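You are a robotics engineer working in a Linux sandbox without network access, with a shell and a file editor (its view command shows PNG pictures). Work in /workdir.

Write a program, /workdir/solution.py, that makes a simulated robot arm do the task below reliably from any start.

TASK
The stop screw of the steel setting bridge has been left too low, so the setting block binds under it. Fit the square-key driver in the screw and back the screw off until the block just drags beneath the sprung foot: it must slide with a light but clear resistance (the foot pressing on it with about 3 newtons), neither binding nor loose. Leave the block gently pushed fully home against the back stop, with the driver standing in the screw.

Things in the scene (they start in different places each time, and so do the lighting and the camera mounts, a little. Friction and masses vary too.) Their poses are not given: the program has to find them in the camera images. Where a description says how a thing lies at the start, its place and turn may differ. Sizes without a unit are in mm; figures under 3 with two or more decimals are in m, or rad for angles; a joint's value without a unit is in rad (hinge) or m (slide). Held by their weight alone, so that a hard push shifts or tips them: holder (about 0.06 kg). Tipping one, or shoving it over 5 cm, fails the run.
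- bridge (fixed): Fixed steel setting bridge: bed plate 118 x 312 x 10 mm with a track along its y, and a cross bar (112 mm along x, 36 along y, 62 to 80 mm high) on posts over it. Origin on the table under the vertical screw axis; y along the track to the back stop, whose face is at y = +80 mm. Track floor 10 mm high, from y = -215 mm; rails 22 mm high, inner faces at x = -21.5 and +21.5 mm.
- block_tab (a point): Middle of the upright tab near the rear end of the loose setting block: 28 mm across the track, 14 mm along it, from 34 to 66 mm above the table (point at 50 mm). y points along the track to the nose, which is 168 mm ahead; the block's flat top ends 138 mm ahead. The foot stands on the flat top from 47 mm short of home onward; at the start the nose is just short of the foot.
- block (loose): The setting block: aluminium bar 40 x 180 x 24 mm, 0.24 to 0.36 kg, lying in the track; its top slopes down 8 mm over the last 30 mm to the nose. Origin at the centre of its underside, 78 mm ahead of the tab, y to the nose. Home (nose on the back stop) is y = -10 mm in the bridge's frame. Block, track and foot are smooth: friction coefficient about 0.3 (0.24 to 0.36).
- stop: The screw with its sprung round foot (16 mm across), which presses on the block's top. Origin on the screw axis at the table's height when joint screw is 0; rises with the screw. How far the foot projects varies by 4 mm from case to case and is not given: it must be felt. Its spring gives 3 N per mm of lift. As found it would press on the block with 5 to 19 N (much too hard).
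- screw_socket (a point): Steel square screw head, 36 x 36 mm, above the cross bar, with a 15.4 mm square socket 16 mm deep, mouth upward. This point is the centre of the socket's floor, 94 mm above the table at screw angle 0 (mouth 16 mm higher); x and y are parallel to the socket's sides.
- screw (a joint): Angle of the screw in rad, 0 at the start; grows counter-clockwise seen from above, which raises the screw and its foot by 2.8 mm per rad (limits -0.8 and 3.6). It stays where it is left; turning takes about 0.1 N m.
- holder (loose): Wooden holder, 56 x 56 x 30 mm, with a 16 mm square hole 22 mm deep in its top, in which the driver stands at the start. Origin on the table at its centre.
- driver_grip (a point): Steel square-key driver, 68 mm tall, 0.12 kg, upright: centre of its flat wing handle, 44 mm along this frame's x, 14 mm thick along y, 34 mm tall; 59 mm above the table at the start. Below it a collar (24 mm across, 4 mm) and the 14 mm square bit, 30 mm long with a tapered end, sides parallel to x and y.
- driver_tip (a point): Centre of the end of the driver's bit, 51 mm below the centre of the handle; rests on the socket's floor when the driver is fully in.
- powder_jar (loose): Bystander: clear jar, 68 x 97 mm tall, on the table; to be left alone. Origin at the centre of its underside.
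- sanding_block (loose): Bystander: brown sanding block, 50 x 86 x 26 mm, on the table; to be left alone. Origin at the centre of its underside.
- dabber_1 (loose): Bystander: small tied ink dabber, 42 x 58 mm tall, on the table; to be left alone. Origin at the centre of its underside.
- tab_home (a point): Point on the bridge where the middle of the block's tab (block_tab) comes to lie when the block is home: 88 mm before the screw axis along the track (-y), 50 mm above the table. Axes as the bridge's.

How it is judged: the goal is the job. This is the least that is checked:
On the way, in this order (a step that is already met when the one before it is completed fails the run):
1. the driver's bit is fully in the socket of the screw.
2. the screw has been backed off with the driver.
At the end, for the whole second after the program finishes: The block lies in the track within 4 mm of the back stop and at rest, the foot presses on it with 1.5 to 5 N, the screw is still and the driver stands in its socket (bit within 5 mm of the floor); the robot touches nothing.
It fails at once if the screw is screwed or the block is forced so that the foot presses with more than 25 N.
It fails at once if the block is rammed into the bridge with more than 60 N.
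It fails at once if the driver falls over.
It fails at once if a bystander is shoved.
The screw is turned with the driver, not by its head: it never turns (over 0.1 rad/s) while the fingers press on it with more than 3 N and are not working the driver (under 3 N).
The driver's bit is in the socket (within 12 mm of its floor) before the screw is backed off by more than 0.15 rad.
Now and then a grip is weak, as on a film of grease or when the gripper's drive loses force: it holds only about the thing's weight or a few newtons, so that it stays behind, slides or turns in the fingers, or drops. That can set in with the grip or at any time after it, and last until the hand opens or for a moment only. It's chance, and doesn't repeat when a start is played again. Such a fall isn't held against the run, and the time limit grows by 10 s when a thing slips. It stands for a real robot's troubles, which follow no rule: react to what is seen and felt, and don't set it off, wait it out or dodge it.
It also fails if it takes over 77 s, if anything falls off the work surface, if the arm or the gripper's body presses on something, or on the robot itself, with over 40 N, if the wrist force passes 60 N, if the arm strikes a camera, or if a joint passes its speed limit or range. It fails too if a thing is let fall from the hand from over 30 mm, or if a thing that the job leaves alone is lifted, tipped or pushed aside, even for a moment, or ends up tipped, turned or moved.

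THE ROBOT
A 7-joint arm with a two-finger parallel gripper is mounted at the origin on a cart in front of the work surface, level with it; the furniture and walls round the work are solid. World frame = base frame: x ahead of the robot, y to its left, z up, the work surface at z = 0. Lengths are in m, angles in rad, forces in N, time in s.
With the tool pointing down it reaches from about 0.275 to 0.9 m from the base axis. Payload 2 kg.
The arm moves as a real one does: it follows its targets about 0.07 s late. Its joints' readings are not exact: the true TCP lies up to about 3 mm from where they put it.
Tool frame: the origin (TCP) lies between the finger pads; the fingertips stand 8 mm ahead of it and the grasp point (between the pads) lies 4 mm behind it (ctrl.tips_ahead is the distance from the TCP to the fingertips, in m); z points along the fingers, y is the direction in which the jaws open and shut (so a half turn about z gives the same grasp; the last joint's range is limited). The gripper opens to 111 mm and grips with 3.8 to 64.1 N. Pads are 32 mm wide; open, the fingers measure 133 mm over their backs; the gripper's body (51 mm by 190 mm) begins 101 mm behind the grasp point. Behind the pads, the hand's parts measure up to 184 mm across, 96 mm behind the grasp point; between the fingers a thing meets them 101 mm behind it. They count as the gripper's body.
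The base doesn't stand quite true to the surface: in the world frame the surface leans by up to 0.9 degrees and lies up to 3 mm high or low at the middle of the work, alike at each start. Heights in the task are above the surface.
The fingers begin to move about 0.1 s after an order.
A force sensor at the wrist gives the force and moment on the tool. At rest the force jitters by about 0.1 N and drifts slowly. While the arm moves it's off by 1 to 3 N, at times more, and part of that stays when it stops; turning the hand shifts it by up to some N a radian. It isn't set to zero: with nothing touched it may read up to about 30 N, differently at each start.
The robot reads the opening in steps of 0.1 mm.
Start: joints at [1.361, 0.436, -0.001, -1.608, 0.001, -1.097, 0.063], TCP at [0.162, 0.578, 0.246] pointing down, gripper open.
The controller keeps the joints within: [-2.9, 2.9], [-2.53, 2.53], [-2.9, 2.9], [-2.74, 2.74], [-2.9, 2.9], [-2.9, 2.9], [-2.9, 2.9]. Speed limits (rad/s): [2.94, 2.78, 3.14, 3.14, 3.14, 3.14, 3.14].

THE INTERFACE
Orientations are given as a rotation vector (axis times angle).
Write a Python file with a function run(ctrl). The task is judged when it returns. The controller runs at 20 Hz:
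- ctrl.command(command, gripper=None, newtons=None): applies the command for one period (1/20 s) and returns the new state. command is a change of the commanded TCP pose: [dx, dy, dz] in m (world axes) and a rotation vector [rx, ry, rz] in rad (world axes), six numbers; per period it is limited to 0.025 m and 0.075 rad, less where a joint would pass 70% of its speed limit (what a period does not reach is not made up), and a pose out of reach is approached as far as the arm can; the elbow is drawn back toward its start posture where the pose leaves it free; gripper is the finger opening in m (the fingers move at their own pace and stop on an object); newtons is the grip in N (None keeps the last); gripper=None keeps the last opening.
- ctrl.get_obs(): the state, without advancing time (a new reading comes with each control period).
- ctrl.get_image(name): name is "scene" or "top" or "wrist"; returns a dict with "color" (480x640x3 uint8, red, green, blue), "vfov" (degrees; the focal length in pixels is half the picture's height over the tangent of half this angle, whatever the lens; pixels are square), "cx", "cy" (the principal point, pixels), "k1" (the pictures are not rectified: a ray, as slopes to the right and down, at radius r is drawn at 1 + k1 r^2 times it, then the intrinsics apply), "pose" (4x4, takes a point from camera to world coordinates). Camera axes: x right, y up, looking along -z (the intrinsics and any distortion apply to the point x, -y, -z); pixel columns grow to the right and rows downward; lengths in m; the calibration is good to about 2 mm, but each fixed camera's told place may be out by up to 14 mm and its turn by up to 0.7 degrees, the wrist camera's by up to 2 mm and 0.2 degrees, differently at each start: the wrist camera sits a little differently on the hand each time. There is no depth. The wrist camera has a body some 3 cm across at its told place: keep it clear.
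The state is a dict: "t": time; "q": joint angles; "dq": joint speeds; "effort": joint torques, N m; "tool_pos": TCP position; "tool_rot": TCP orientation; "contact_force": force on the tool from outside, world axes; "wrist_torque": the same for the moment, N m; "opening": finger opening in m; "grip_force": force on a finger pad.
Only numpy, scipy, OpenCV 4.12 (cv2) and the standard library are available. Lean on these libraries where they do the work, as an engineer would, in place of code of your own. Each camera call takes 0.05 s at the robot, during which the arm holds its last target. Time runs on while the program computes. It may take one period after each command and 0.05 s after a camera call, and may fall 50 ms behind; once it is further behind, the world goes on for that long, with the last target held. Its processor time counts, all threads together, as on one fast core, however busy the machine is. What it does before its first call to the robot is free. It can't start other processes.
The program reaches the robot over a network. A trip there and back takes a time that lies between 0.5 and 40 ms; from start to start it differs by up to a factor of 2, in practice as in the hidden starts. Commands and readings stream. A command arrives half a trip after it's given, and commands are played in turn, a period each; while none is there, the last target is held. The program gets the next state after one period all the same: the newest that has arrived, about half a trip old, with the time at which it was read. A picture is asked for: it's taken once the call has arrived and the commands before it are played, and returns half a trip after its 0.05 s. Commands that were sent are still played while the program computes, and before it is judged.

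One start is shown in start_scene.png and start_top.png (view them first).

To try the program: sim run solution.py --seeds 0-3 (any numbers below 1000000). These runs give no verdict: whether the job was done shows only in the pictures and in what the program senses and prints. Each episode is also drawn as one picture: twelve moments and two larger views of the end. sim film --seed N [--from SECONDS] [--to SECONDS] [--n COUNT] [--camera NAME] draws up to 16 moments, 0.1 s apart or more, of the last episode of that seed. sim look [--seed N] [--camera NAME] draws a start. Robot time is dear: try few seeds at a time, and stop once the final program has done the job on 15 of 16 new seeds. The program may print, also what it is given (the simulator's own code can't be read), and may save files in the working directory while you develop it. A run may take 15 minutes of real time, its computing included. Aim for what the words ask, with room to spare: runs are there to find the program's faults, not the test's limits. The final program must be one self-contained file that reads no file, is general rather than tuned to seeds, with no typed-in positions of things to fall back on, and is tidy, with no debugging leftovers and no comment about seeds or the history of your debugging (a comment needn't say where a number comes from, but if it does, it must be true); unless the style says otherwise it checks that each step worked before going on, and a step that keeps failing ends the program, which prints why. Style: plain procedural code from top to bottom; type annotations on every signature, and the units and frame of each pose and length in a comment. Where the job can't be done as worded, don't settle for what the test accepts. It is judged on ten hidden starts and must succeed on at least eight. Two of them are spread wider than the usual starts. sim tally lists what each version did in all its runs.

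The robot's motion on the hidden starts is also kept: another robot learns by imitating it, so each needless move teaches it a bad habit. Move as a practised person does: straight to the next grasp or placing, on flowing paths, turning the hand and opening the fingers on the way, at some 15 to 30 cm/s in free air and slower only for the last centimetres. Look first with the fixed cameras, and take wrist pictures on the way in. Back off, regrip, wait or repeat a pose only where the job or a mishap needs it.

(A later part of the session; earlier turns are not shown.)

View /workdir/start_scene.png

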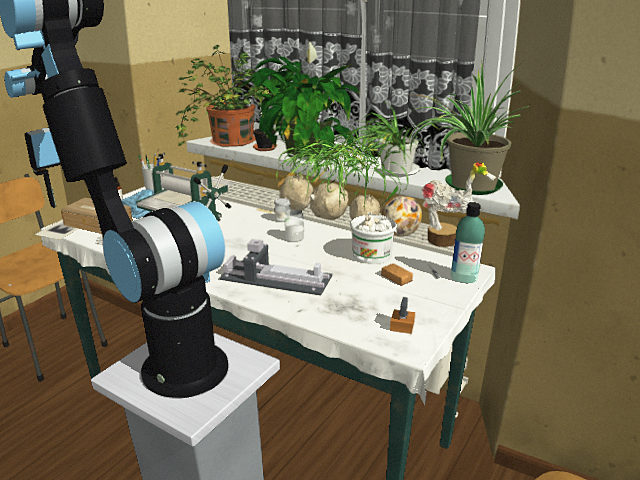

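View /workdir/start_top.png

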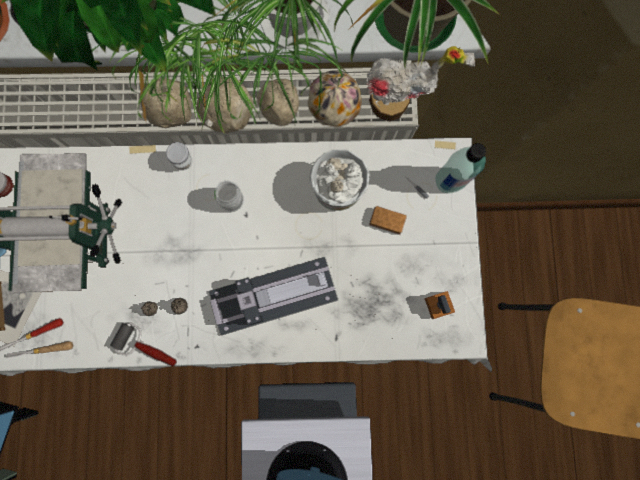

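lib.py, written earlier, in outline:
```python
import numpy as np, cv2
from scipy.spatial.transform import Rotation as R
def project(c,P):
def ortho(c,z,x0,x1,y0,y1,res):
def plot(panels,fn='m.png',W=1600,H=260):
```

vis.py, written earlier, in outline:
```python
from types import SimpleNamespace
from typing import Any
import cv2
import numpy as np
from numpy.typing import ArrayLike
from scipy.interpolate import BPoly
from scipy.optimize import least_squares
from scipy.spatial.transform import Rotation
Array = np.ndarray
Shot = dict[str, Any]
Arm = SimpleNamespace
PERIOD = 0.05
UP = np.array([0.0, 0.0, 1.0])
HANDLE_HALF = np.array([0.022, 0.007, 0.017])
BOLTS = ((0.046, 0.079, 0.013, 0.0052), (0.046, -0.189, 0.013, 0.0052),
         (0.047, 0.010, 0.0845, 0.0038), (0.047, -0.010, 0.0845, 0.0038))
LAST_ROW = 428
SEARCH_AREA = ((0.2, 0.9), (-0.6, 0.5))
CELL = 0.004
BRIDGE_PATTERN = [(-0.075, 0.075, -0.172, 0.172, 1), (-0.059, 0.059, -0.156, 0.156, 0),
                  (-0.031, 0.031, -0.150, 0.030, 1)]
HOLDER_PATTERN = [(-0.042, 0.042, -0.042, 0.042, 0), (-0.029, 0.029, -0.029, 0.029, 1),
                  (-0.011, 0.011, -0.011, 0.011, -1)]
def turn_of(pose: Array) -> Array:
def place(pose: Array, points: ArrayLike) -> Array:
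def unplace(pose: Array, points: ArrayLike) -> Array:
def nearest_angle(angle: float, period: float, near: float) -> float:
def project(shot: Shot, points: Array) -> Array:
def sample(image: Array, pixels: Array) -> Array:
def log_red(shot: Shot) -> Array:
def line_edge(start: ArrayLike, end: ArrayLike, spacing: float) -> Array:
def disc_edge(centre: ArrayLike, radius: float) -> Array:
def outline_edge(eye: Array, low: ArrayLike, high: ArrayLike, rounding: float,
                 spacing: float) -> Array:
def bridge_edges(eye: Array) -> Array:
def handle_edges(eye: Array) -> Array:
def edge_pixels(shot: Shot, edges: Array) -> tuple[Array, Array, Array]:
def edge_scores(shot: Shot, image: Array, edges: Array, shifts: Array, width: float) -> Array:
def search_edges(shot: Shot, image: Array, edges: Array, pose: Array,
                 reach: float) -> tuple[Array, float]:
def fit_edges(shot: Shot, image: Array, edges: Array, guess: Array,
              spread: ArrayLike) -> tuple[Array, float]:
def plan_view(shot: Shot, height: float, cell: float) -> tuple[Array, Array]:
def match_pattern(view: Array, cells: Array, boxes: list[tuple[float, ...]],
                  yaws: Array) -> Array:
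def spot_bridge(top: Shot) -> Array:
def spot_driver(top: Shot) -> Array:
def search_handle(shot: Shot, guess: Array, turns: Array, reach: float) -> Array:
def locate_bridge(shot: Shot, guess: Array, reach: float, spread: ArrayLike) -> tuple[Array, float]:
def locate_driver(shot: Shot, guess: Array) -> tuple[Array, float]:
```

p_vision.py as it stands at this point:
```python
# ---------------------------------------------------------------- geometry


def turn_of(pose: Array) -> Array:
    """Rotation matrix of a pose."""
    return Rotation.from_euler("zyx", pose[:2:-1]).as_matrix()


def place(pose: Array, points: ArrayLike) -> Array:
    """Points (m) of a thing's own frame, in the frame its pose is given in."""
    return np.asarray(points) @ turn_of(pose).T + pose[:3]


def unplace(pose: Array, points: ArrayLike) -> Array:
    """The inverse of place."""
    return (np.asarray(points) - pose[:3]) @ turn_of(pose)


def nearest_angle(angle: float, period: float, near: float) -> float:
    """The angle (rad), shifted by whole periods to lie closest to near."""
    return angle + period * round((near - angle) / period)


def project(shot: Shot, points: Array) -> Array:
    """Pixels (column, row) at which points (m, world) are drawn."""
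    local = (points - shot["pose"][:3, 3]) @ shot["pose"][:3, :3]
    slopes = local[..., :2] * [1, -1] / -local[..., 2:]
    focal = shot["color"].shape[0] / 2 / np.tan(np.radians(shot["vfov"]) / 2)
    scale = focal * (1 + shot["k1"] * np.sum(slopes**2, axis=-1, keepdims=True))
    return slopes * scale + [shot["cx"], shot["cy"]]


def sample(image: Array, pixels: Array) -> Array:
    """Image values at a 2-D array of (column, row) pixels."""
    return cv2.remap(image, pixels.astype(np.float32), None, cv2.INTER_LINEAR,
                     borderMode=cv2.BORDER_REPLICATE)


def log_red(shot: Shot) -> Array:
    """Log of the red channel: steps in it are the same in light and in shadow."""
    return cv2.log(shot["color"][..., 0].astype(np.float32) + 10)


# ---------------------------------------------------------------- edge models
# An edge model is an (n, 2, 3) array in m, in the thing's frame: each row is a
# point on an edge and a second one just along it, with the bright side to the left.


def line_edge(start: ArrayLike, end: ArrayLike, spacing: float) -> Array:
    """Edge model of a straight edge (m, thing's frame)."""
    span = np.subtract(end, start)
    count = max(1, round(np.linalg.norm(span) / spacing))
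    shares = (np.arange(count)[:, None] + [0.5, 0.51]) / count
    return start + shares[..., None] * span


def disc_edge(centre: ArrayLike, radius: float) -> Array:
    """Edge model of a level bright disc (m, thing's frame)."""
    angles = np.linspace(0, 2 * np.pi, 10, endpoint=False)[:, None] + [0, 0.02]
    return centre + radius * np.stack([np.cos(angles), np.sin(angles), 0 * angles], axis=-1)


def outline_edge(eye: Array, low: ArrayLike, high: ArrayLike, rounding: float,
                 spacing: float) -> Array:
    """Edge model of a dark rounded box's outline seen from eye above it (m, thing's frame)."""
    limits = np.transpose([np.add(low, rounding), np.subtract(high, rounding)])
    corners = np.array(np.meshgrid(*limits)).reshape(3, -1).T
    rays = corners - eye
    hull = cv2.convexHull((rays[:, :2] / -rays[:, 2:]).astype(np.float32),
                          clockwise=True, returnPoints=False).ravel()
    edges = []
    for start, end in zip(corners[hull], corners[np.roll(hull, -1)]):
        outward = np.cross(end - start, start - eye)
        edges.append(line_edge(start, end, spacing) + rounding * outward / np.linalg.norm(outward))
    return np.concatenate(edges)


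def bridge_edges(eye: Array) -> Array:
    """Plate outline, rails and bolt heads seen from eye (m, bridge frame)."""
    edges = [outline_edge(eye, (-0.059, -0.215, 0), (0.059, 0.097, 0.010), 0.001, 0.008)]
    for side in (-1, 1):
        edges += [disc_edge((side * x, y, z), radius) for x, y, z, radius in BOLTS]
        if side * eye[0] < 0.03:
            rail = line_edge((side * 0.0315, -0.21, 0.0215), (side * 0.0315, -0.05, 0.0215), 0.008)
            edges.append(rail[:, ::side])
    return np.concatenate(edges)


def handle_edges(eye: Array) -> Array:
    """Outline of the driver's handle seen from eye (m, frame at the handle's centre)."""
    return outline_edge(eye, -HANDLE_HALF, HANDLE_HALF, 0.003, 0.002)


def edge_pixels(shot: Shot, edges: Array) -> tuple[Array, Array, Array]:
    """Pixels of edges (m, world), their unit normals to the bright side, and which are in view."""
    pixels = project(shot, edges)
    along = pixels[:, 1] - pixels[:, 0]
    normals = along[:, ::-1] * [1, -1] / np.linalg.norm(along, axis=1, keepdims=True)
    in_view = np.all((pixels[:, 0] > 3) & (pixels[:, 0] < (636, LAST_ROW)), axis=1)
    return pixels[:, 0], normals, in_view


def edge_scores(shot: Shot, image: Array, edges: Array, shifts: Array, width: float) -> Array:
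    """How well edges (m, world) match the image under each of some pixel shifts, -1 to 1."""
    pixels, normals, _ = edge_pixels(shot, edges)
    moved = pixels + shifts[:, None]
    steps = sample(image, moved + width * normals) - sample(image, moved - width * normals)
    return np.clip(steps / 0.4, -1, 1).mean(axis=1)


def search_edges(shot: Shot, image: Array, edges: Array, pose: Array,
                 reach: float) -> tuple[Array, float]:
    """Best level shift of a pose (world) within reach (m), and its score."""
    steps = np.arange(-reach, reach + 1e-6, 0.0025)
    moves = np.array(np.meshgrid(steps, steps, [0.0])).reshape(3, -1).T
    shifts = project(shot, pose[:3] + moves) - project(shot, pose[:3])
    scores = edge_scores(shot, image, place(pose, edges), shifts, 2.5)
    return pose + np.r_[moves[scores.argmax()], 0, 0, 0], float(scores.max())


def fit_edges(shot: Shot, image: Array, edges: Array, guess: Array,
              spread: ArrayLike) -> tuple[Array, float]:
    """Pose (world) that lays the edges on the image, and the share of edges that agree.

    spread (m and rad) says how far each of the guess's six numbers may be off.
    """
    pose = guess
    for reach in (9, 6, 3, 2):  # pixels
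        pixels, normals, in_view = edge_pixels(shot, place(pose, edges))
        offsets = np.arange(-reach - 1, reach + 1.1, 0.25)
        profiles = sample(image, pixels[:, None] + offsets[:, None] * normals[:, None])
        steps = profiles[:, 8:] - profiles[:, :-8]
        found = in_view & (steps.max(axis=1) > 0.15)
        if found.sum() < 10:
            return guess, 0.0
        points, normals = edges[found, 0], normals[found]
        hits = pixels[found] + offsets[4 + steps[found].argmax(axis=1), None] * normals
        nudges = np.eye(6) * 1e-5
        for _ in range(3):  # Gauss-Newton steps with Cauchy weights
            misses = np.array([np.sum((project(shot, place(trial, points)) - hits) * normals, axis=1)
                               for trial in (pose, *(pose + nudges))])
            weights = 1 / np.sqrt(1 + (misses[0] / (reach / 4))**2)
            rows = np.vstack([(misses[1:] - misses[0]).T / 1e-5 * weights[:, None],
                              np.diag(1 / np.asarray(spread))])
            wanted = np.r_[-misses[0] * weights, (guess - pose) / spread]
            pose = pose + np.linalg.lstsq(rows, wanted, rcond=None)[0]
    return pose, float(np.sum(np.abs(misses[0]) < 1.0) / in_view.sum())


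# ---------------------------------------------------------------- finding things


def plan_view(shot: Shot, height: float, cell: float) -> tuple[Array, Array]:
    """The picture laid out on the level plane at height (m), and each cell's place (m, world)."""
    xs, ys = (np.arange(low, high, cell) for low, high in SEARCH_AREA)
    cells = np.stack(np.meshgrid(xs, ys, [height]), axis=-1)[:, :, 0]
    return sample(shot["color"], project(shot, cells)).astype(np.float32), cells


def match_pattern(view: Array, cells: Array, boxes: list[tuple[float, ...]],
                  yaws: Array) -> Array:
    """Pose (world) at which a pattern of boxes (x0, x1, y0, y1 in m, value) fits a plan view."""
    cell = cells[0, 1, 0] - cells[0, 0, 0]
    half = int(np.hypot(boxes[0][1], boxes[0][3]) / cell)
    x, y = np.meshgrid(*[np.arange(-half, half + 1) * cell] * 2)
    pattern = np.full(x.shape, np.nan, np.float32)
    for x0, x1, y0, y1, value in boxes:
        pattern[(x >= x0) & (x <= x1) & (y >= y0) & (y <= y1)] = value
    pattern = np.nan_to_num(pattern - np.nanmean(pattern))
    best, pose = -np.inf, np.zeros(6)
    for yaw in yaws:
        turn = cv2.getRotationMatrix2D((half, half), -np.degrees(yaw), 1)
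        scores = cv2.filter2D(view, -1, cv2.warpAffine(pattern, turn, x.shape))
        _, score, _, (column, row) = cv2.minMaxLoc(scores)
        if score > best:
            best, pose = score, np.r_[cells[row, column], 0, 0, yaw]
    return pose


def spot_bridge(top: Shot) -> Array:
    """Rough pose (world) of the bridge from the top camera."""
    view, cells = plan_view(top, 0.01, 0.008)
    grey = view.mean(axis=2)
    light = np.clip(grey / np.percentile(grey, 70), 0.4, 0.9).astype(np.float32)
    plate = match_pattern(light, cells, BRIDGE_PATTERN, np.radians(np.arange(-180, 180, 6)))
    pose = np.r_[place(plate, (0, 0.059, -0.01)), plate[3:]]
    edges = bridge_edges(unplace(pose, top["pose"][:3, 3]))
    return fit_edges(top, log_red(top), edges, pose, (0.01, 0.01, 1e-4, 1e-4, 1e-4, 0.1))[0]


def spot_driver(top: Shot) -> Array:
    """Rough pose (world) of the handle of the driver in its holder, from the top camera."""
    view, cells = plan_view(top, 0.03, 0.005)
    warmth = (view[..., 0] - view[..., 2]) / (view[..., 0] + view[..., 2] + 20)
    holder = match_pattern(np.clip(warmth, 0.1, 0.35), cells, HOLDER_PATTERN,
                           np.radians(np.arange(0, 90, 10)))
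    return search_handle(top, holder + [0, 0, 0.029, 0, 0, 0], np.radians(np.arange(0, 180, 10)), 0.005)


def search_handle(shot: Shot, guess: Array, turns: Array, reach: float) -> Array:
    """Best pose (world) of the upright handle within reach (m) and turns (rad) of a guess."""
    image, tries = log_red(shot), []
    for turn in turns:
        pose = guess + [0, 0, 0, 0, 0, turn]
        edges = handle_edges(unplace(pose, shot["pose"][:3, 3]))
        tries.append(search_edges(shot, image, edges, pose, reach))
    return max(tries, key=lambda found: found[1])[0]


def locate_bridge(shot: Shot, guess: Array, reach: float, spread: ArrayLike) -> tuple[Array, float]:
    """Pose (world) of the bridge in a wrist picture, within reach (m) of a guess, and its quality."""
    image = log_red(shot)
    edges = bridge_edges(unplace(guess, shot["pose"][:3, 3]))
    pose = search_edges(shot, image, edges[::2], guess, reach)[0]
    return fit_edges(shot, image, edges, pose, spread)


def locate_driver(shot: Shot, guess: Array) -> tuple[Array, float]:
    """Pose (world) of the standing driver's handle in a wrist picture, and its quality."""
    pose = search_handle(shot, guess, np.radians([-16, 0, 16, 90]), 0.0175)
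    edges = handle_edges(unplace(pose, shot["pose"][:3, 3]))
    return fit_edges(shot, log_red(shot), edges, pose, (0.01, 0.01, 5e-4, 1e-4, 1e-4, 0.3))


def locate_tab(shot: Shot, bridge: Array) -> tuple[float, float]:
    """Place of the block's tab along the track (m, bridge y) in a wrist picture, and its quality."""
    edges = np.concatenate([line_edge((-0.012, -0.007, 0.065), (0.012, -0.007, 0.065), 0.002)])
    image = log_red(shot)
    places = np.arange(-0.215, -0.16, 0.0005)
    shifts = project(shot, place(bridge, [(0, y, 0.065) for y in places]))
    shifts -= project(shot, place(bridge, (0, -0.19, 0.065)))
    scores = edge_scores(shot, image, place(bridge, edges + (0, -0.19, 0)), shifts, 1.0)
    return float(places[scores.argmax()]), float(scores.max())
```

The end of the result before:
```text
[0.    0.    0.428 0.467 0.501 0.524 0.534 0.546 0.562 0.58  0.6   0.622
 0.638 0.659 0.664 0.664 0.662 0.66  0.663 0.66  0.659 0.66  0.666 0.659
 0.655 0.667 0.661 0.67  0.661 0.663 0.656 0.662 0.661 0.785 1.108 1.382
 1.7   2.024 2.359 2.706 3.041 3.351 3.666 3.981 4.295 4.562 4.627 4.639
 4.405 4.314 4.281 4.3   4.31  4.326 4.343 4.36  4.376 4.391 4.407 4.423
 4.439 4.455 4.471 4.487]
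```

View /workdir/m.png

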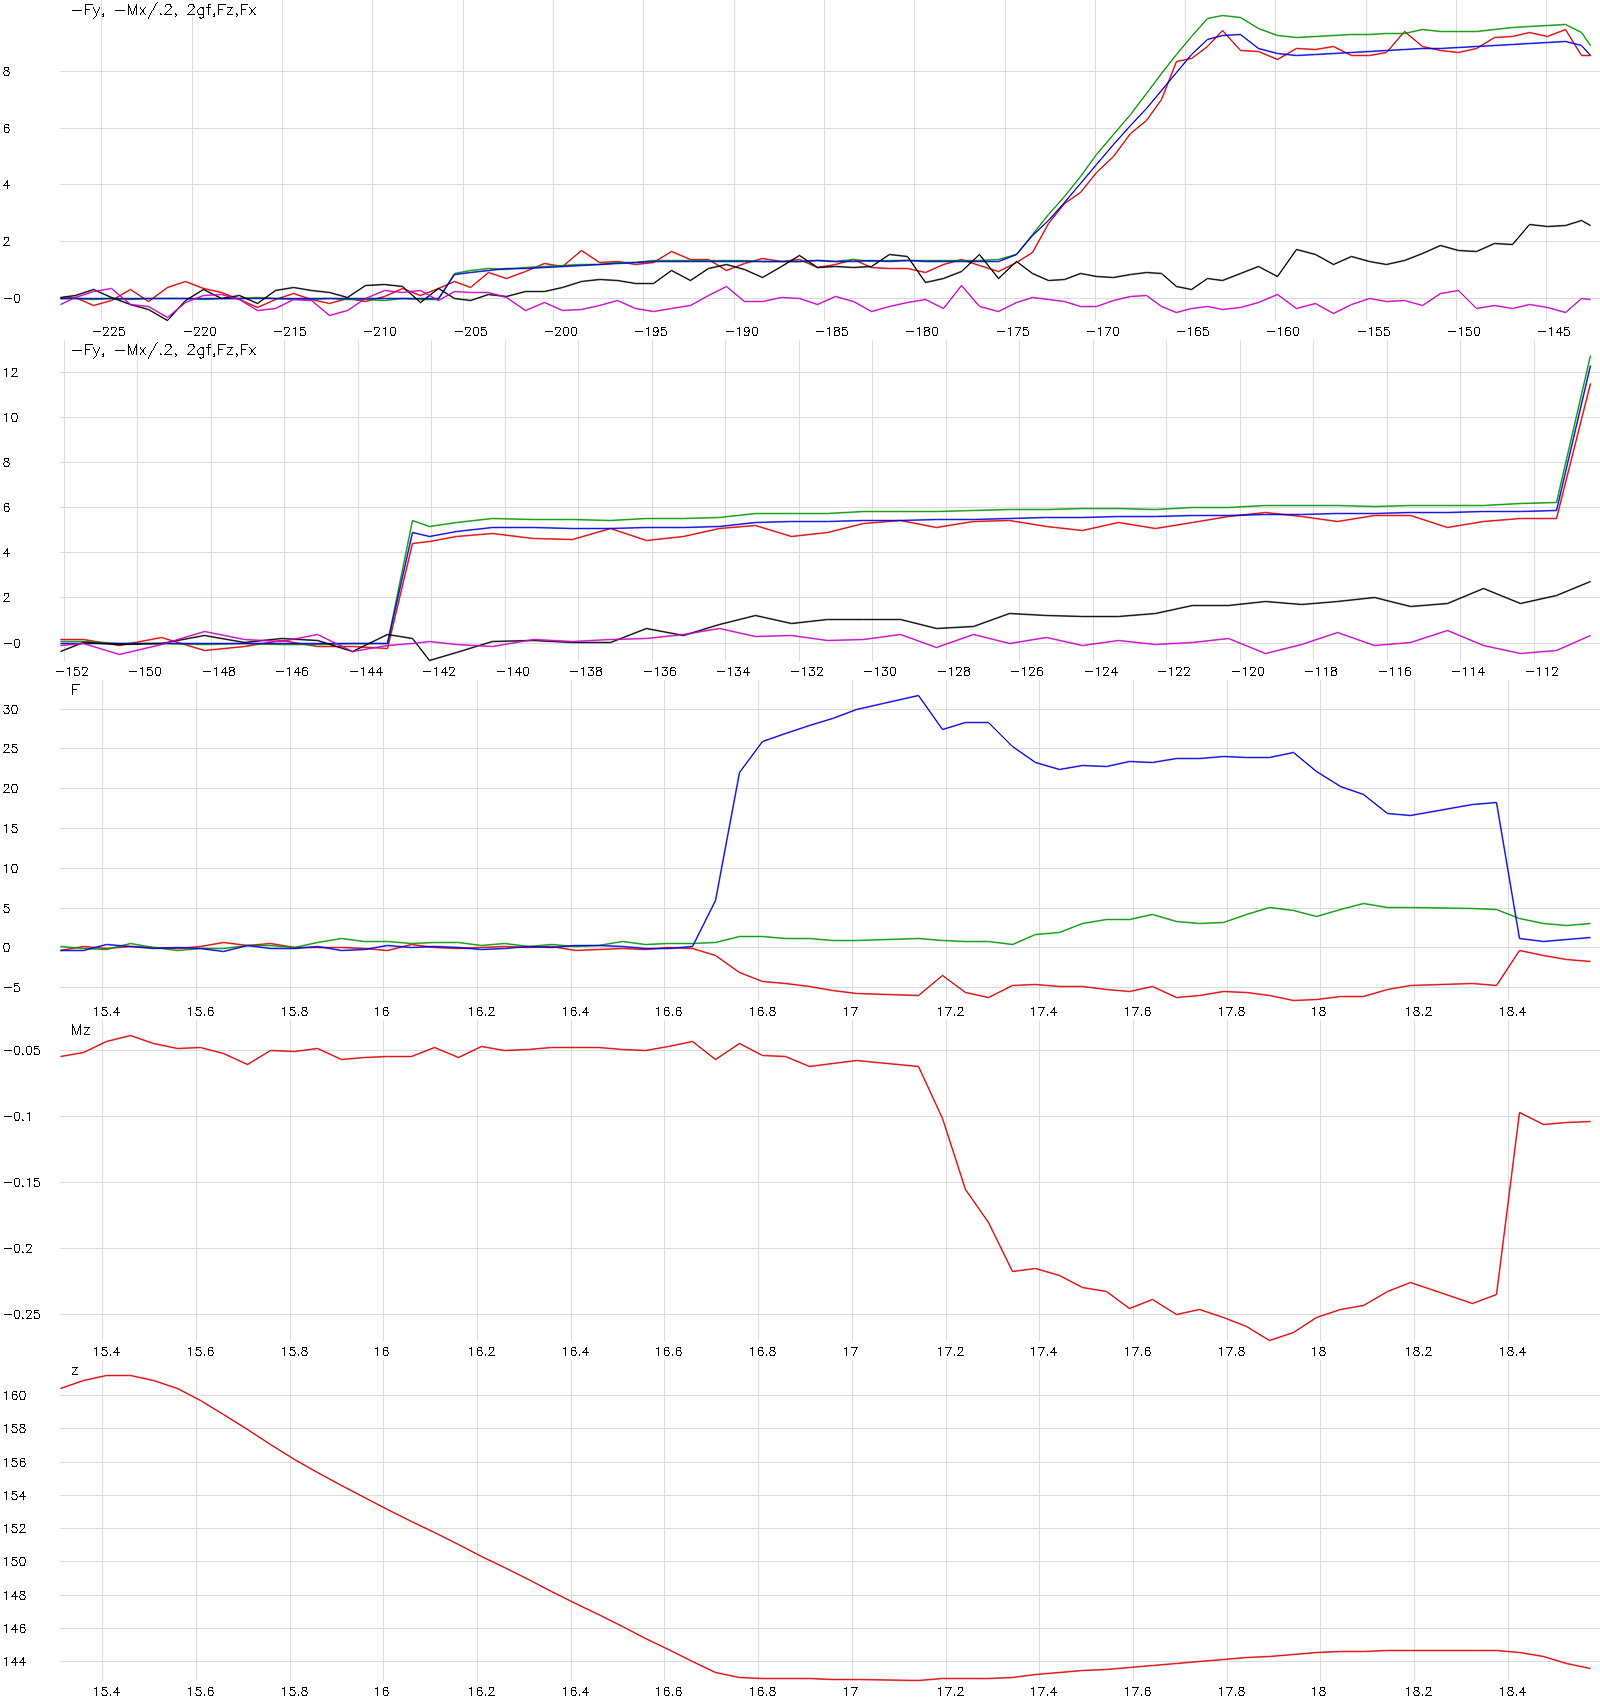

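```bash
cd /workdir; cat > t2.py <<'E'
from lib import *
import vis,pickle
from scipy.optimize import least_squares
log,pics=pickle.load(open('data/r70221.pkl','rb'))
g=lambda k:np.array([o[k] for o in log])
B=np.array([ 0.4469,0.0281,0.002,0.0068,0.0099,-0.2767]);Rb=vis.turn_of(B)
t=g('t');F=g('contact_force')@Rb;M=g('wrist_torque')@Rb;P=vis.unplace(B,g('tool_pos'))*1000
k=(t>6.9)&(t<9.0);y=P[k,1];f=2*g('grip_force')[k]
def mod(p,y):
    Ff,mu,N,y0,r,s,cr=p;a=np.arctan(s);d=np.maximum(y0-y,0);dc=np.minimum(d,r*np.sin(a))
    drop=r-np.sqrt(r*r-dc*dc)+(d-dc)*s;sl=dc/np.sqrt(r*r-dc*dc)
    return Ff+np.maximum(N-3*drop,0)*((sl+mu)/(1-mu*sl)+mu)+cr*np.maximum(y-y0,0)
r=least_squares(lambda p:mod(p,y)-f,[1.3,.3,10,-160,10,.26,0]);print(r.x,np.std(r.fun))
pn=[('fit',y,np.c_[f,mod(r.x,y)])]
# tab profiles
l2,p2=pickle.load(open('data/r21227.pkl','rb'));B2=np.array([0.5648,0.2017,0.0021,0.0047,0.0076,0.2831])
for sh,b in((pics[1],B),(p2[1],B2)):
    im=vis.log_red(sh);ys=np.arange(-.21,-.165,.0005);S=[]
    for dy,z in((.007,.0655),(-.007,.0655),(.007,.034),(.138,.034)):
        e=np.array([[[x,yy+dy,z] for x in np.linspace(-.01,.01,11)] for yy in ys])
        st=(vis.sample(im,vis.project(sh,vis.place(b,e+[0,.001,0])))-vis.sample(im,vis.project(sh,vis.place(b,e-[0,.001,0]))))
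        S.append(np.median(st,1))
    S=np.array(S).T;pn.append(('tab',ys*1000,np.c_[np.clip(S,-.4,.4),np.sqrt(np.clip(abs(S),0,.2)).sum(1)/3]))
plot(pn,H=350)
im=[cv2.resize(s['color'][300:400,250:380],None,fx=6,fy=6,interpolation=cv2.INTER_CUBIC) for s in(pics[1],p2[1])]
cv2.imwrite('n.png',np.hstack(im)[...,::-1])
E
python3 t2.py
```

View /workdir/m.png

View /workdir/n.png

```text
[ 1.32401498e+00  4.94479277e-01  7.29726395e+00 -1.60299644e+02
  1.77313846e+01  1.92299495e-01  2.92753774e-02] 0.03083843083515072
```

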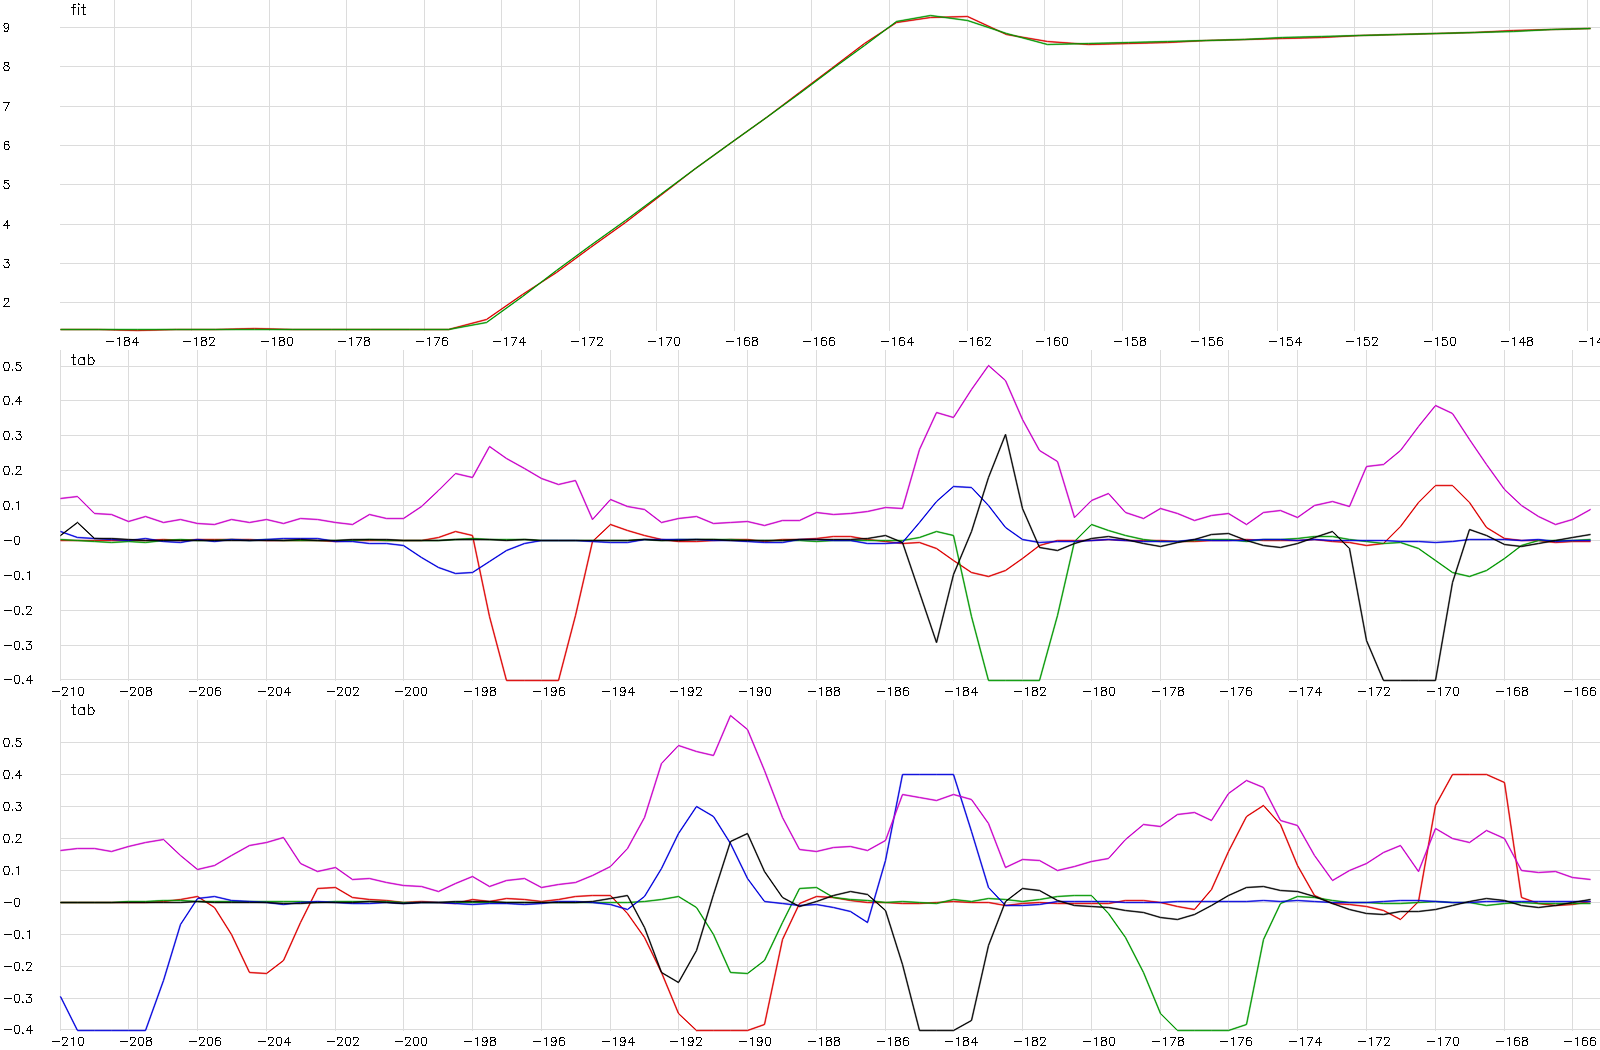

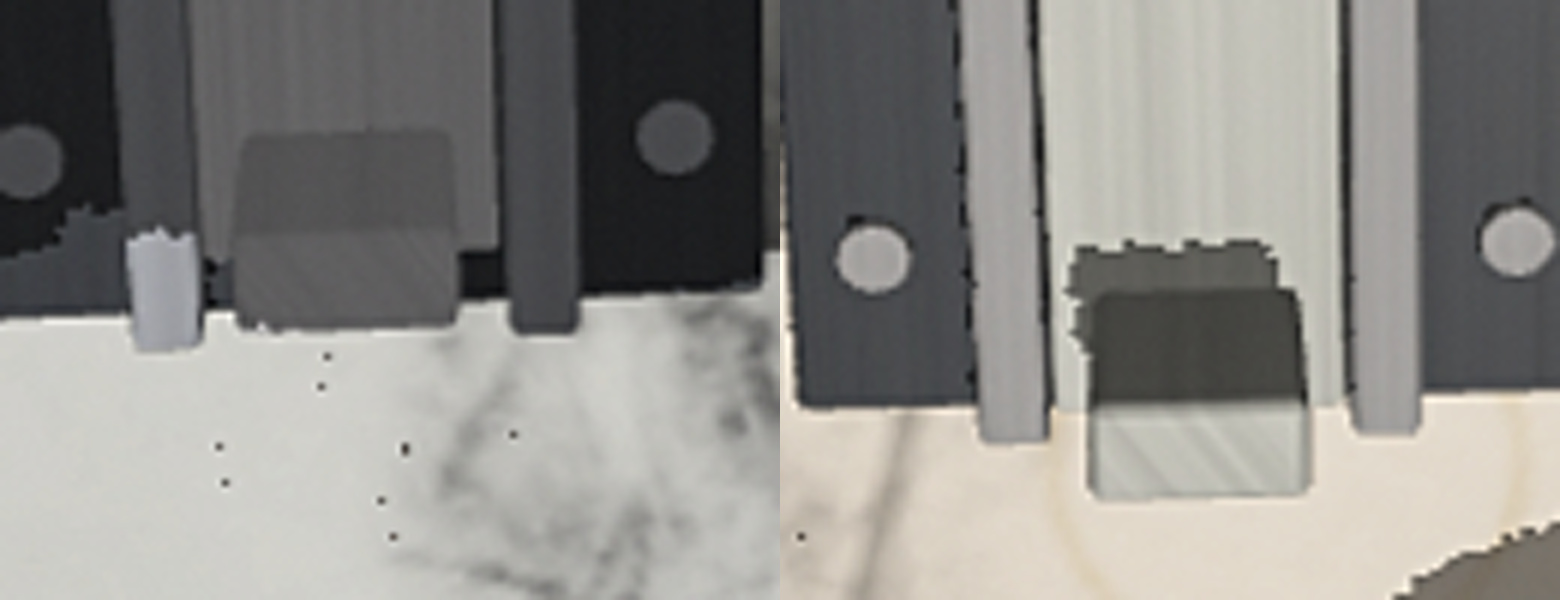

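```bash
cd /workdir; python3 - <<'E'
s=open('p_vision.py').read()
s=s[:s.index('def locate_tab')]+'''def locate_tab(shot: Shot, bridge: Array) -> tuple[float, float]:
    """Place of the block's tab along the track (m, bridge y) in a wrist picture, and its quality."""
    image = log_red(shot)
    places = np.arange(-0.205, -0.165, 0.0005)
    across = np.stack(np.meshgrid(np.linspace(-0.01, 0.01, 11), places, [0.0]), axis=-1)[:, :, 0]
    steps = []
    for y, z in ((0.007, 0.034), (0.007, 0.0655), (-0.007, 0.0655)):
        ahead, behind = (sample(image, project(shot, place(bridge, across + (0, y + half, z))))
                         for half in (0.001, -0.001))
        steps.append(np.median(ahead - behind, axis=1))
    # The tab's front face is darker than the level faces; what lies behind the tab varies.
    evidence = np.sqrt(np.clip([steps[0], -steps[1], np.abs(steps[2])], 0, 0.2) / 0.2)
    scores = gaussian_filter1d(evidence.mean(axis=0), 2)
    return float(places[scores.argmax()]), float(scores.max())


def locate_in_hand(shot: Shot, tool: Array, guess: Array) -> tuple[Array, float]:
    """Centre of the held handle (m, hand frame) in a wrist picture, and its quality.

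    tool is the hand's pose (world) when the picture was taken; guess is in m, hand frame.
    """
    image, tries = log_red(shot), []
    for sag in (0.0, 0.008, 0.016, -0.008):
        pose = np.r_[place(tool, guess - sag * UP), tool[3:]]
        edges = handle_edges(unplace(pose, shot["pose"][:3, 3]))
        pose, quality = fit_edges(shot, image, edges, pose, (0.004, 0.002, 0.004, 1e-4, 1e-4, 0.01))
        tries.append((unplace(tool, pose[:3]), quality))
        break
    return max(tries, key=lambda found: found[1])


'''
s=s.replace("np.arange(-180, 180, 6)","np.arange(-84, 90, 6)")
open('p_vision.py','w').write(s)
s=open('p_head.py').read()
s=s.replace("from scipy.optimize","from scipy.ndimage import gaussian_filter1d\nfrom scipy.optimize")
s=s.rstrip()+'''
SPEED = 0.28
PUSH_SPEED = 0.025
PUSH_HEIGHT = 0.052
PUSH_BEHIND = 0.023
TAB_HOME = -0.088
LEVER = 0.21
GRIP = 35.0
SEATED = 0.145
PLAY = 0.106
RISE = 0.0028
SPRING = 3000.0
TARGET = 3.0


'''
open('p_head.py','w').write(s)
E
cat > p_act.py <<'E'
# ---------------------------------------------------------------- moving


def hand_pose(arm: Arm) -> Array:
    """Measured pose (world) of the hand frame."""
    turn = Rotation.from_rotvec(arm.obs["tool_rot"]) * Rotation.from_euler("x", np.pi)
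    return np.r_[arm.obs["tool_pos"], turn.as_euler("zyx")[::-1]]


def step(arm: Arm, target: Array, yaw: float) -> None:
    """Command the TCP to target (m, world) and yaw (rad, world) for one period."""
    move = target - arm.target
    arm.obs = arm.ctrl.command(np.r_[move, 0, 0, yaw - arm.yaw], gripper=arm.opening, newtons=GRIP)
    arm.target, arm.yaw, arm.speed = target, yaw, np.linalg.norm(move) / PERIOD


def hold(arm: Arm, periods: int) -> None:
    """Keep the target for some periods."""
    for _ in range(periods):
        step(arm, arm.target, arm.yaw)


def glide(arm: Arm, controls: list[Array], yaw: float, end_speed: float = 0.0,
          opening: float | None = None) -> None:
    """Follow the Bezier curve through to the last of the control points (m, world)."""
    curve = BPoly(np.array([arm.target, *controls])[:, None], [0, 1])(np.linspace(0, 1, 200))
    lengths = np.r_[0, np.cumsum(np.linalg.norm(np.diff(curve, axis=0), axis=1))]
    start_speed, start_yaw, length = arm.speed, arm.yaw, lengths[-1]
    ends = (start_speed + end_speed) / 2
    ramp = min(0.55, (np.sqrt(ends**2 + 4 * 0.45 * length) - ends) / (2 * 0.45))
    duration = max((length - ends * ramp) / SPEED + ramp, 2 * ramp, abs(yaw - start_yaw) / 0.85)
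    shares = np.linspace(0, 1, int(duration / PERIOD) + 2)[1:]
    times = (shares - shares[0] / 2) * duration
    rising, falling = (np.sin(np.pi / 2 * np.minimum(t / ramp, 1))**2 for t in (times, duration - times))
    steps = (start_speed * (1 - rising) + end_speed * (1 - falling)) * PERIOD
    cruise = rising + falling - 1
    steps += cruise * (length - steps.sum()) / cruise.sum()
    for share, travelled in zip(shares, np.cumsum(steps)):
        if opening is not None and share > 0.3:
            arm.opening = opening
        target = np.array([np.interp(travelled, lengths, axis) for axis in curve.T])
        step(arm, target, start_yaw + (yaw - start_yaw) * share**2 * (3 - 2 * share))


def look(arm: Arm) -> tuple[Shot, Array]:
    """A wrist picture, and the hand's pose (world) when it was taken."""
    shot = arm.ctrl.get_image("wrist")
    camera = shot["pose"] @ arm.hand_in_camera
    return shot, np.r_[camera[:3, 3], Rotation.from_matrix(camera[:3, :3]).as_euler("zyx")[::-1]]


def side_force(arm: Arm, lever: float) -> Array:
    """Level force (N, world; not zeroed) at lever (m) below the wrist, from the quiet moment reading."""
    return np.cross(UP, arm.obs["wrist_torque"]) / lever


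# ---------------------------------------------------------------- the block


def pusher(bridge: Array, tab: float, height: float = PUSH_HEIGHT) -> Array:
    """TCP (m, world) with the shut fingers against a tab at tab (m, bridge y), at height (m)."""
    return place(bridge, (0, tab - PUSH_BEHIND, height))


def push_step(arm: Arm, bridge: Array, speed: float) -> Array:
    """Advance one period at speed (m/s); give the tab's place (m, bridge y), push and load (N, raw)."""
    along = turn_of(bridge)[:, 1]
    step(arm, arm.target + along * speed * PERIOD, arm.yaw)
    tab = unplace(bridge, arm.obs["tool_pos"])[1] + PUSH_BEHIND
    return np.array([tab, -side_force(arm, LEVER) @ along, arm.obs["contact_force"][2]])


def push_block(arm: Arm, bridge: Array, tab: float, goal: float) -> Array:
    """Come down behind the tab and push it from tab to goal (m, bridge y)."""
    start = tab - 0.010
    glide(arm, [pusher(bridge, start - 0.004, arm.target[2]), pusher(bridge, start, 0.1), pusher(bridge, start)],
          bridge[5] + np.pi / 2, opening=0.004)
    hold(arm, 2)
    rows = [push_step(arm, bridge, 0.015) for _ in range(8)]
    zero = np.median(rows[3:], axis=0) * [0, 1, 1]
    rows = [rows[-1] - zero]
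    while rows[-1][0] < goal:
        rows.append(push_step(arm, bridge, PUSH_SPEED) - zero)
        if rows[-1][1] > 27:
            raise RuntimeError("the block is jammed")
    rows = np.array(rows)
    touching = rows[:, 1] > 0.3
    if not touching[-5:].all():
        raise RuntimeError("the fingers did not meet the block's tab")
    arm.zero = zero
    return rows[np.flatnonzero(~touching).max(initial=0) + 2:]


def drags(rows: Array) -> Array:
    """Drag (N) less what the fingers' own downward load adds."""
    return rows[:, 1] - 0.37 * gaussian_filter1d(rows[:, 2], 3, mode="nearest")


def ramp_push(params: Array, tabs: Array) -> Array:
    free, per_newton, foot, top = params
    short = np.maximum(top - tabs, 0)
    rounded = np.minimum(short / 0.0036, 1)
    drop = (short - 0.0036 * rounded * (1 - rounded / 2)) * 8 / 30
    return free + np.maximum(foot - SPRING * drop, 0) * (per_newton + 0.18 * rounded)


def read_ramp(rows: Array) -> tuple[float, float, float]:
    tabs, drag = rows[:, 0], drags(rows)
    free = np.median(drag[:4])
    fits = [least_squares(lambda params: ramp_push(params, tabs) - drag,
                          [free, 0.6, max((drag[-1] - free) / 0.6, 1), TAB_HOME - 0.049],
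                          x_scale=[1, 0.1, 1, 0.001], loss="soft_l1", f_scale=0.2)]
    print("ramp", fits[0].x, np.std(fits[0].fun), "first", tabs[0])
    return tuple(fits[0].x[:3])


def push_home(arm: Arm, bridge: Array, drag: float) -> None:
    tab, push = -1.0, 0.0
    while push < drag + 3:
        speed = np.clip((TAB_HOME - 0.003 - tab) * 3, 0.007, 0.04)
        tab, push, load = push_step(arm, bridge, speed) - arm.zero
        push -= 0.37 * load
        if tab > TAB_HOME + 0.006:
            raise RuntimeError("no back stop")
    print("home", tab)


# ---------------------------------------------------------------- the driver


def close_on_handle(arm: Arm) -> bool:
    arm.opening = 0.0
    for _ in range(16):
        hold(arm, 1)
        if arm.obs["grip_force"] > 0.8 * GRIP:
            break
    return grip_is_firm(arm)


def grip_is_firm(arm: Arm) -> bool:
    return abs(arm.obs["opening"] - 0.014) < 0.001 and arm.obs["grip_force"] > 0.5 * GRIP


def open_hand(arm: Arm) -> None:
    arm.opening = 0.04
    for _ in range(10):
        hold(arm, 1)
        if arm.obs["opening"] > 0.02:
            break


def run(ctrl: Any) -> None:
    np.set_printoptions(precision=4, suppress=True)
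    top, wrist = ctrl.get_image("top"), ctrl.get_image("wrist")
    arm = Arm(ctrl=ctrl, obs=ctrl.get_obs(), speed=0.0, opening=None)
    hand = hand_pose(arm)
    arm.target, arm.yaw = hand[:3], hand[5]
    frame = np.eye(4); frame[:3, :3] = turn_of(hand); frame[:3, 3] = hand[:3]
    arm.hand_in_camera = np.linalg.inv(wrist["pose"]) @ frame
    rough, driver = spot_bridge(top), spot_driver(top)
    glide(arm, [place(rough, (0, 0.0, 0.24)), place(rough, (0, -0.11, 0.2))], rough[5] + np.pi / 2, 0.06)
    shot, _ = look(arm)
    bridge, q = locate_bridge(shot, rough, 0.035, (0.02, 0.02, 0.004, 0.008, 0.008, 0.05))
    tab, qt = locate_tab(shot, bridge)
    print("bridge", bridge, q, bridge - rough, "tab", tab, qt)
    driver[:3] = place(bridge, unplace(rough, driver[:3]))
    rows = push_block(arm, bridge, tab, TAB_HOME - 0.039)
    free, per, foot = read_ramp(rows)
    tab = rows[-1, 0] + 0.0015
    back = -turn_of(bridge)[:, 1]
    ins = bridge[5]
    yaw = nearest_angle(driver[5], np.pi, ins)
    arm.speed = 0
    glide(arm, [arm.target + 0.015 * back, arm.target + 0.015 * back + 0.12 * UP, driver[:3] + 0.13 * UP, driver[:3] + 0.08 * UP], yaw, 0.05, 0.04)
    shot, _ = look(arm)
    d, q = locate_driver(shot, driver)
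    print("driver", d, q, d - driver)
    yaw = nearest_angle(d[5], np.pi, yaw)
    glide(arm, [d[:3] + 0.04 * UP, d[:3] + 0.03 * UP, d[:3] - 0.004 * UP], yaw)
    print("close", close_on_handle(arm), arm.obs["opening"], arm.obs["grip_force"])
    shot, hand = look(arm)
    g0, q = locate_in_hand(shot, hand, np.array([0, 0, 0.004]))
    print("grip", g0, q, unplace(hand, d[:3]))
    glide(arm, [arm.target + 0.014 * UP], yaw, 0.04)
    shot, hand = look(arm)
    print("grip", locate_in_hand(shot, hand, g0))
    glide(arm, [arm.target + 0.022 * UP], yaw, 0.14)
    glide(arm, [arm.target + 0.13 * UP, place(bridge, (0, 0, 0.25)), place(bridge, (0, 0, 0.19))], ins, 0.04)
    shot, hand = look(arm)
    g, q = locate_in_hand(shot, hand, g0)
    b2, qb = locate_bridge(shot, bridge, 0.005, (0.005, 0.005, 0.002, 0.004, 0.004, 0.01))
    print("grip", g, q, "bridge", b2 - bridge, qb)
    seat = place(b2, (0, 0, 0.110)) + (SEATED - 0.110) * UP - Rotation.from_euler("z", ins).apply(g)
    glide(arm, [seat + 0.03 * UP, seat + 0.023 * UP], ins, 0.025)
    rows = []
    for _ in range(4):
        step(arm, arm.target - 0.025 * PERIOD * UP, ins)
        rows.append(side_force(arm, 0.26) + arm.obs["contact_force"][2] * UP)
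    zero = np.mean(rows[1:], axis=0)
    for _ in range(50):
        f = side_force(arm, 0.26) + arm.obs["contact_force"][2] * UP - zero
        left = arm.obs["tool_pos"][2] - seat[2]
        if (left < 0.004 and f[2] > 3) or left < -0.004:
            break
        v = np.clip(left * 3, 0.008, 0.025) * np.clip(1 - f[2] / 6, -0.3, 1)
        step(arm, arm.target + np.r_[np.clip(f[:2] * 6e-5, -5e-4, 5e-4), -v * PERIOD], ins)
    print("floor", left, f, arm.target - seat)
    step(arm, arm.target + 0.001 * UP, ins)
    shot, hand = look(arm)
    g2, q = locate_in_hand(shot, hand, g)
    print("grip", g2, q, unplace(b2, place(hand, g2)))
    turn = (np.clip(foot, 5.2, 21) - TARGET) / (SPRING * RISE)
    n = int((turn + PLAY) / 0.85 / PERIOD) + 4
    z0 = arm.target[2]
    for share in np.linspace(0, 1, n + 1)[1:]:
        a = (turn + PLAY) * share**2 * (3 - 2 * share)
        f = side_force(arm, 0.26) - zero
        step(arm, np.r_[arm.target[:2] + np.clip(f[:2] * 5e-5, -4e-4, 4e-4), z0 + RISE * max(a - PLAY, 0)], ins + a)
    hold(arm, 2)
    print("turned", turn, arm.obs["opening"])
    look(arm)
    open_hand(arm)
    glide(arm, [arm.target + 0.034 * UP], arm.yaw, 0.1)
    look(arm)
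    rows = push_block(arm, bridge, tab, tab + 0.007)
    drag = np.mean(drags(rows))
    print("drag", drag, "foot", (drag - free) / per, "two-point N0", SPRING * RISE * turn * per * foot / (per * foot + free - drag))
    push_home(arm, bridge, drag)
    arm.speed = 0
    glide(arm, [arm.target + 0.015 * back, arm.target + 0.02 * back + 0.04 * UP], arm.yaw)
E
cat p_head.py p_vision.py p_act.py p_log.py > dev.py; sim run dev.py --seeds 1-3
```

```text
seed 1: ran (24.51 s, 0.3 s of it while the program computed)
  peaks (forces smoothed over 0.04 s; joint_speed as a share of its limit): {'wrist_N': 11.75, 'joint_speed': 0.47}
  printed:
    bridge [0.5648 0.2018 0.0019 0.0053 0.0077 0.2826] 0.9139784946236559 [ 0.0088 -0.0152  0.0019  0.0053  0.0077  0.0176] tab -0.19099999999999998 0.7886114120483398
    ramp [ 0.9874  0.5547  5.9802 -0.1372] 0.06564786536390736 first -0.1899437418837162
    driver [ 0.6116 -0.3127  0.0578  0.     -0.      0.2268] 0.43243243243243246 [-0.0017 -0.0005 -0.      0.     -0.      0.2268]
    close True 0.013908 34.83974039554596
    grip [-0.0043  0.0012  0.0002] 0.7432432432432432 [-0.0006 -0.0004  0.0032]
    grip (array([-0.0047,  0.0012, -0.0006]), 0.7162162162162162)
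    grip [-0.0049  0.0012 -0.0008] 0.7567567567567568 bridge [ 0.0002  0.0019 -0.      0.0034  0.0013  0.0018] 0.8076923076923077
    floor -0.0007184712427613649 [-1.6919  0.0032  7.4861] [-0.0011 -0.0002 -0.0022]
    grip [-0.0051  0.0012 -0.0012] 0.7162162162162162 [-0.0009  0.0008  0.1437]
    turned 0.35478799378394654 0.013908
    drag 2.9488343062351867 foot 3.5361167597729617 two-point N0 7.291987315914285
    home -0.0878412597986033
    data/r21227.pkl
seed 2: ran (24.76 s, 0.2 s of it while the program computed)
  peaks (forces smoothed over 0.04 s; joint_speed as a share of its limit): {'wrist_N': 10.9, 'joint_speed': 0.33}
  printed:
    bridge [ 0.6034  0.0915  0.0002  0.0069  0.0074 -0.2329] 0.9340659340659341 [-0.0112 -0.0022  0.0002  0.0069  0.0074  0.0158] tab -0.18599999999999997 0.8129319548606873
    ramp [ 0.9749  0.6977 13.4036 -0.1372] 0.09738041563826765 first -0.1835389271917553
    driver [ 0.3875 -0.2499  0.0584  0.      0.      0.2902] 0.918918918918919 [-0.0021  0.0036 -0.      0.      0.     -0.2334]
    close True 0.013908 34.89095449447632
    grip [-0.0021 -0.0008  0.0015] 0.7702702702702703 [-0.0008 -0.0003  0.0031]
    grip (array([-0.002 , -0.0009,  0.0017]), 0.7972972972972973)
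    grip [-0.0021 -0.0009  0.0015] 0.8783783783783784 bridge [-0.002   0.0008 -0.0009  0.0007  0.0021  0.0008] 0.8125
    floor 0.0004188000410908499 [-0.0399 -0.2668  3.0489] [-0.     -0.     -0.0009]
    grip [-0.0026 -0.0008  0.0011] 0.918918918918919 [-0.0004  0.0007  0.1446]
    turned 1.2385274592217315 0.013908
    drag 3.2739796212739605 foot 3.2950676405628165 two-point N0 13.794880894163933
    home -0.0869309275109558
    data/r5226.pkl
seed 3: ran (25.06 s, 0.15 s of it while the program computed)
  peaks (forces smoothed over 0.04 s; joint_speed as a share of its limit): {'wrist_N': 11.95, 'joint_speed': 0.45}
  printed:
    bridge [0.5448 0.1543 0.0021 0.0041 0.0085 0.0624] 0.8876404494382022 [-0.0002  0.0142  0.0021  0.0041  0.0085  0.0124] tab -0.19099999999999998 0.7902839779853821
    ramp [ 0.816   0.5717  7.0177 -0.138 ] 0.055818320182845015 first -0.18990274479874816
    driver [ 0.521  -0.3391  0.0592  0.     -0.      2.7286] 0.7702702702702703 [-0.0055 -0.0003 -0.0001  0.     -0.      0.1106]
    close True 0.013908 34.88979935646057
    grip [-0.002  -0.0006 -0.0017] 0.8918918918918919 [-0.0003 -0.0007  0.0032]
    grip (array([-0.0023, -0.0005, -0.0024]), 0.9459459459459459)
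    grip [-0.0028 -0.0005 -0.0043] 0.9594594594594594 bridge [ 0.0003 -0.0003 -0.0006  0.0034  0.0008  0.0008] 0.7692307692307693
    floor -0.003306132801689343 [-0.9605  0.6074  9.2827] [-0.0006 -0.0005 -0.0045]
    grip [-0.0032 -0.0004 -0.0056] 0.9864864864864865 [-0.0008  0.0003  0.1404]
    turned 0.4782972230732846 0.013908
    drag 2.6090644725165206 foot 3.1364679378627502 two-point N0 7.264446004704171
    home -0.08859302989035284
    data/r64382.pkl
seed 1 drawn, picture: /workdir/pics/film_7_1.png
seed 2 drawn, picture: /workdir/pics/film_7_2.png
seed 3 drawn, picture: /workdir/pics/film_7_3.png
3 run
```

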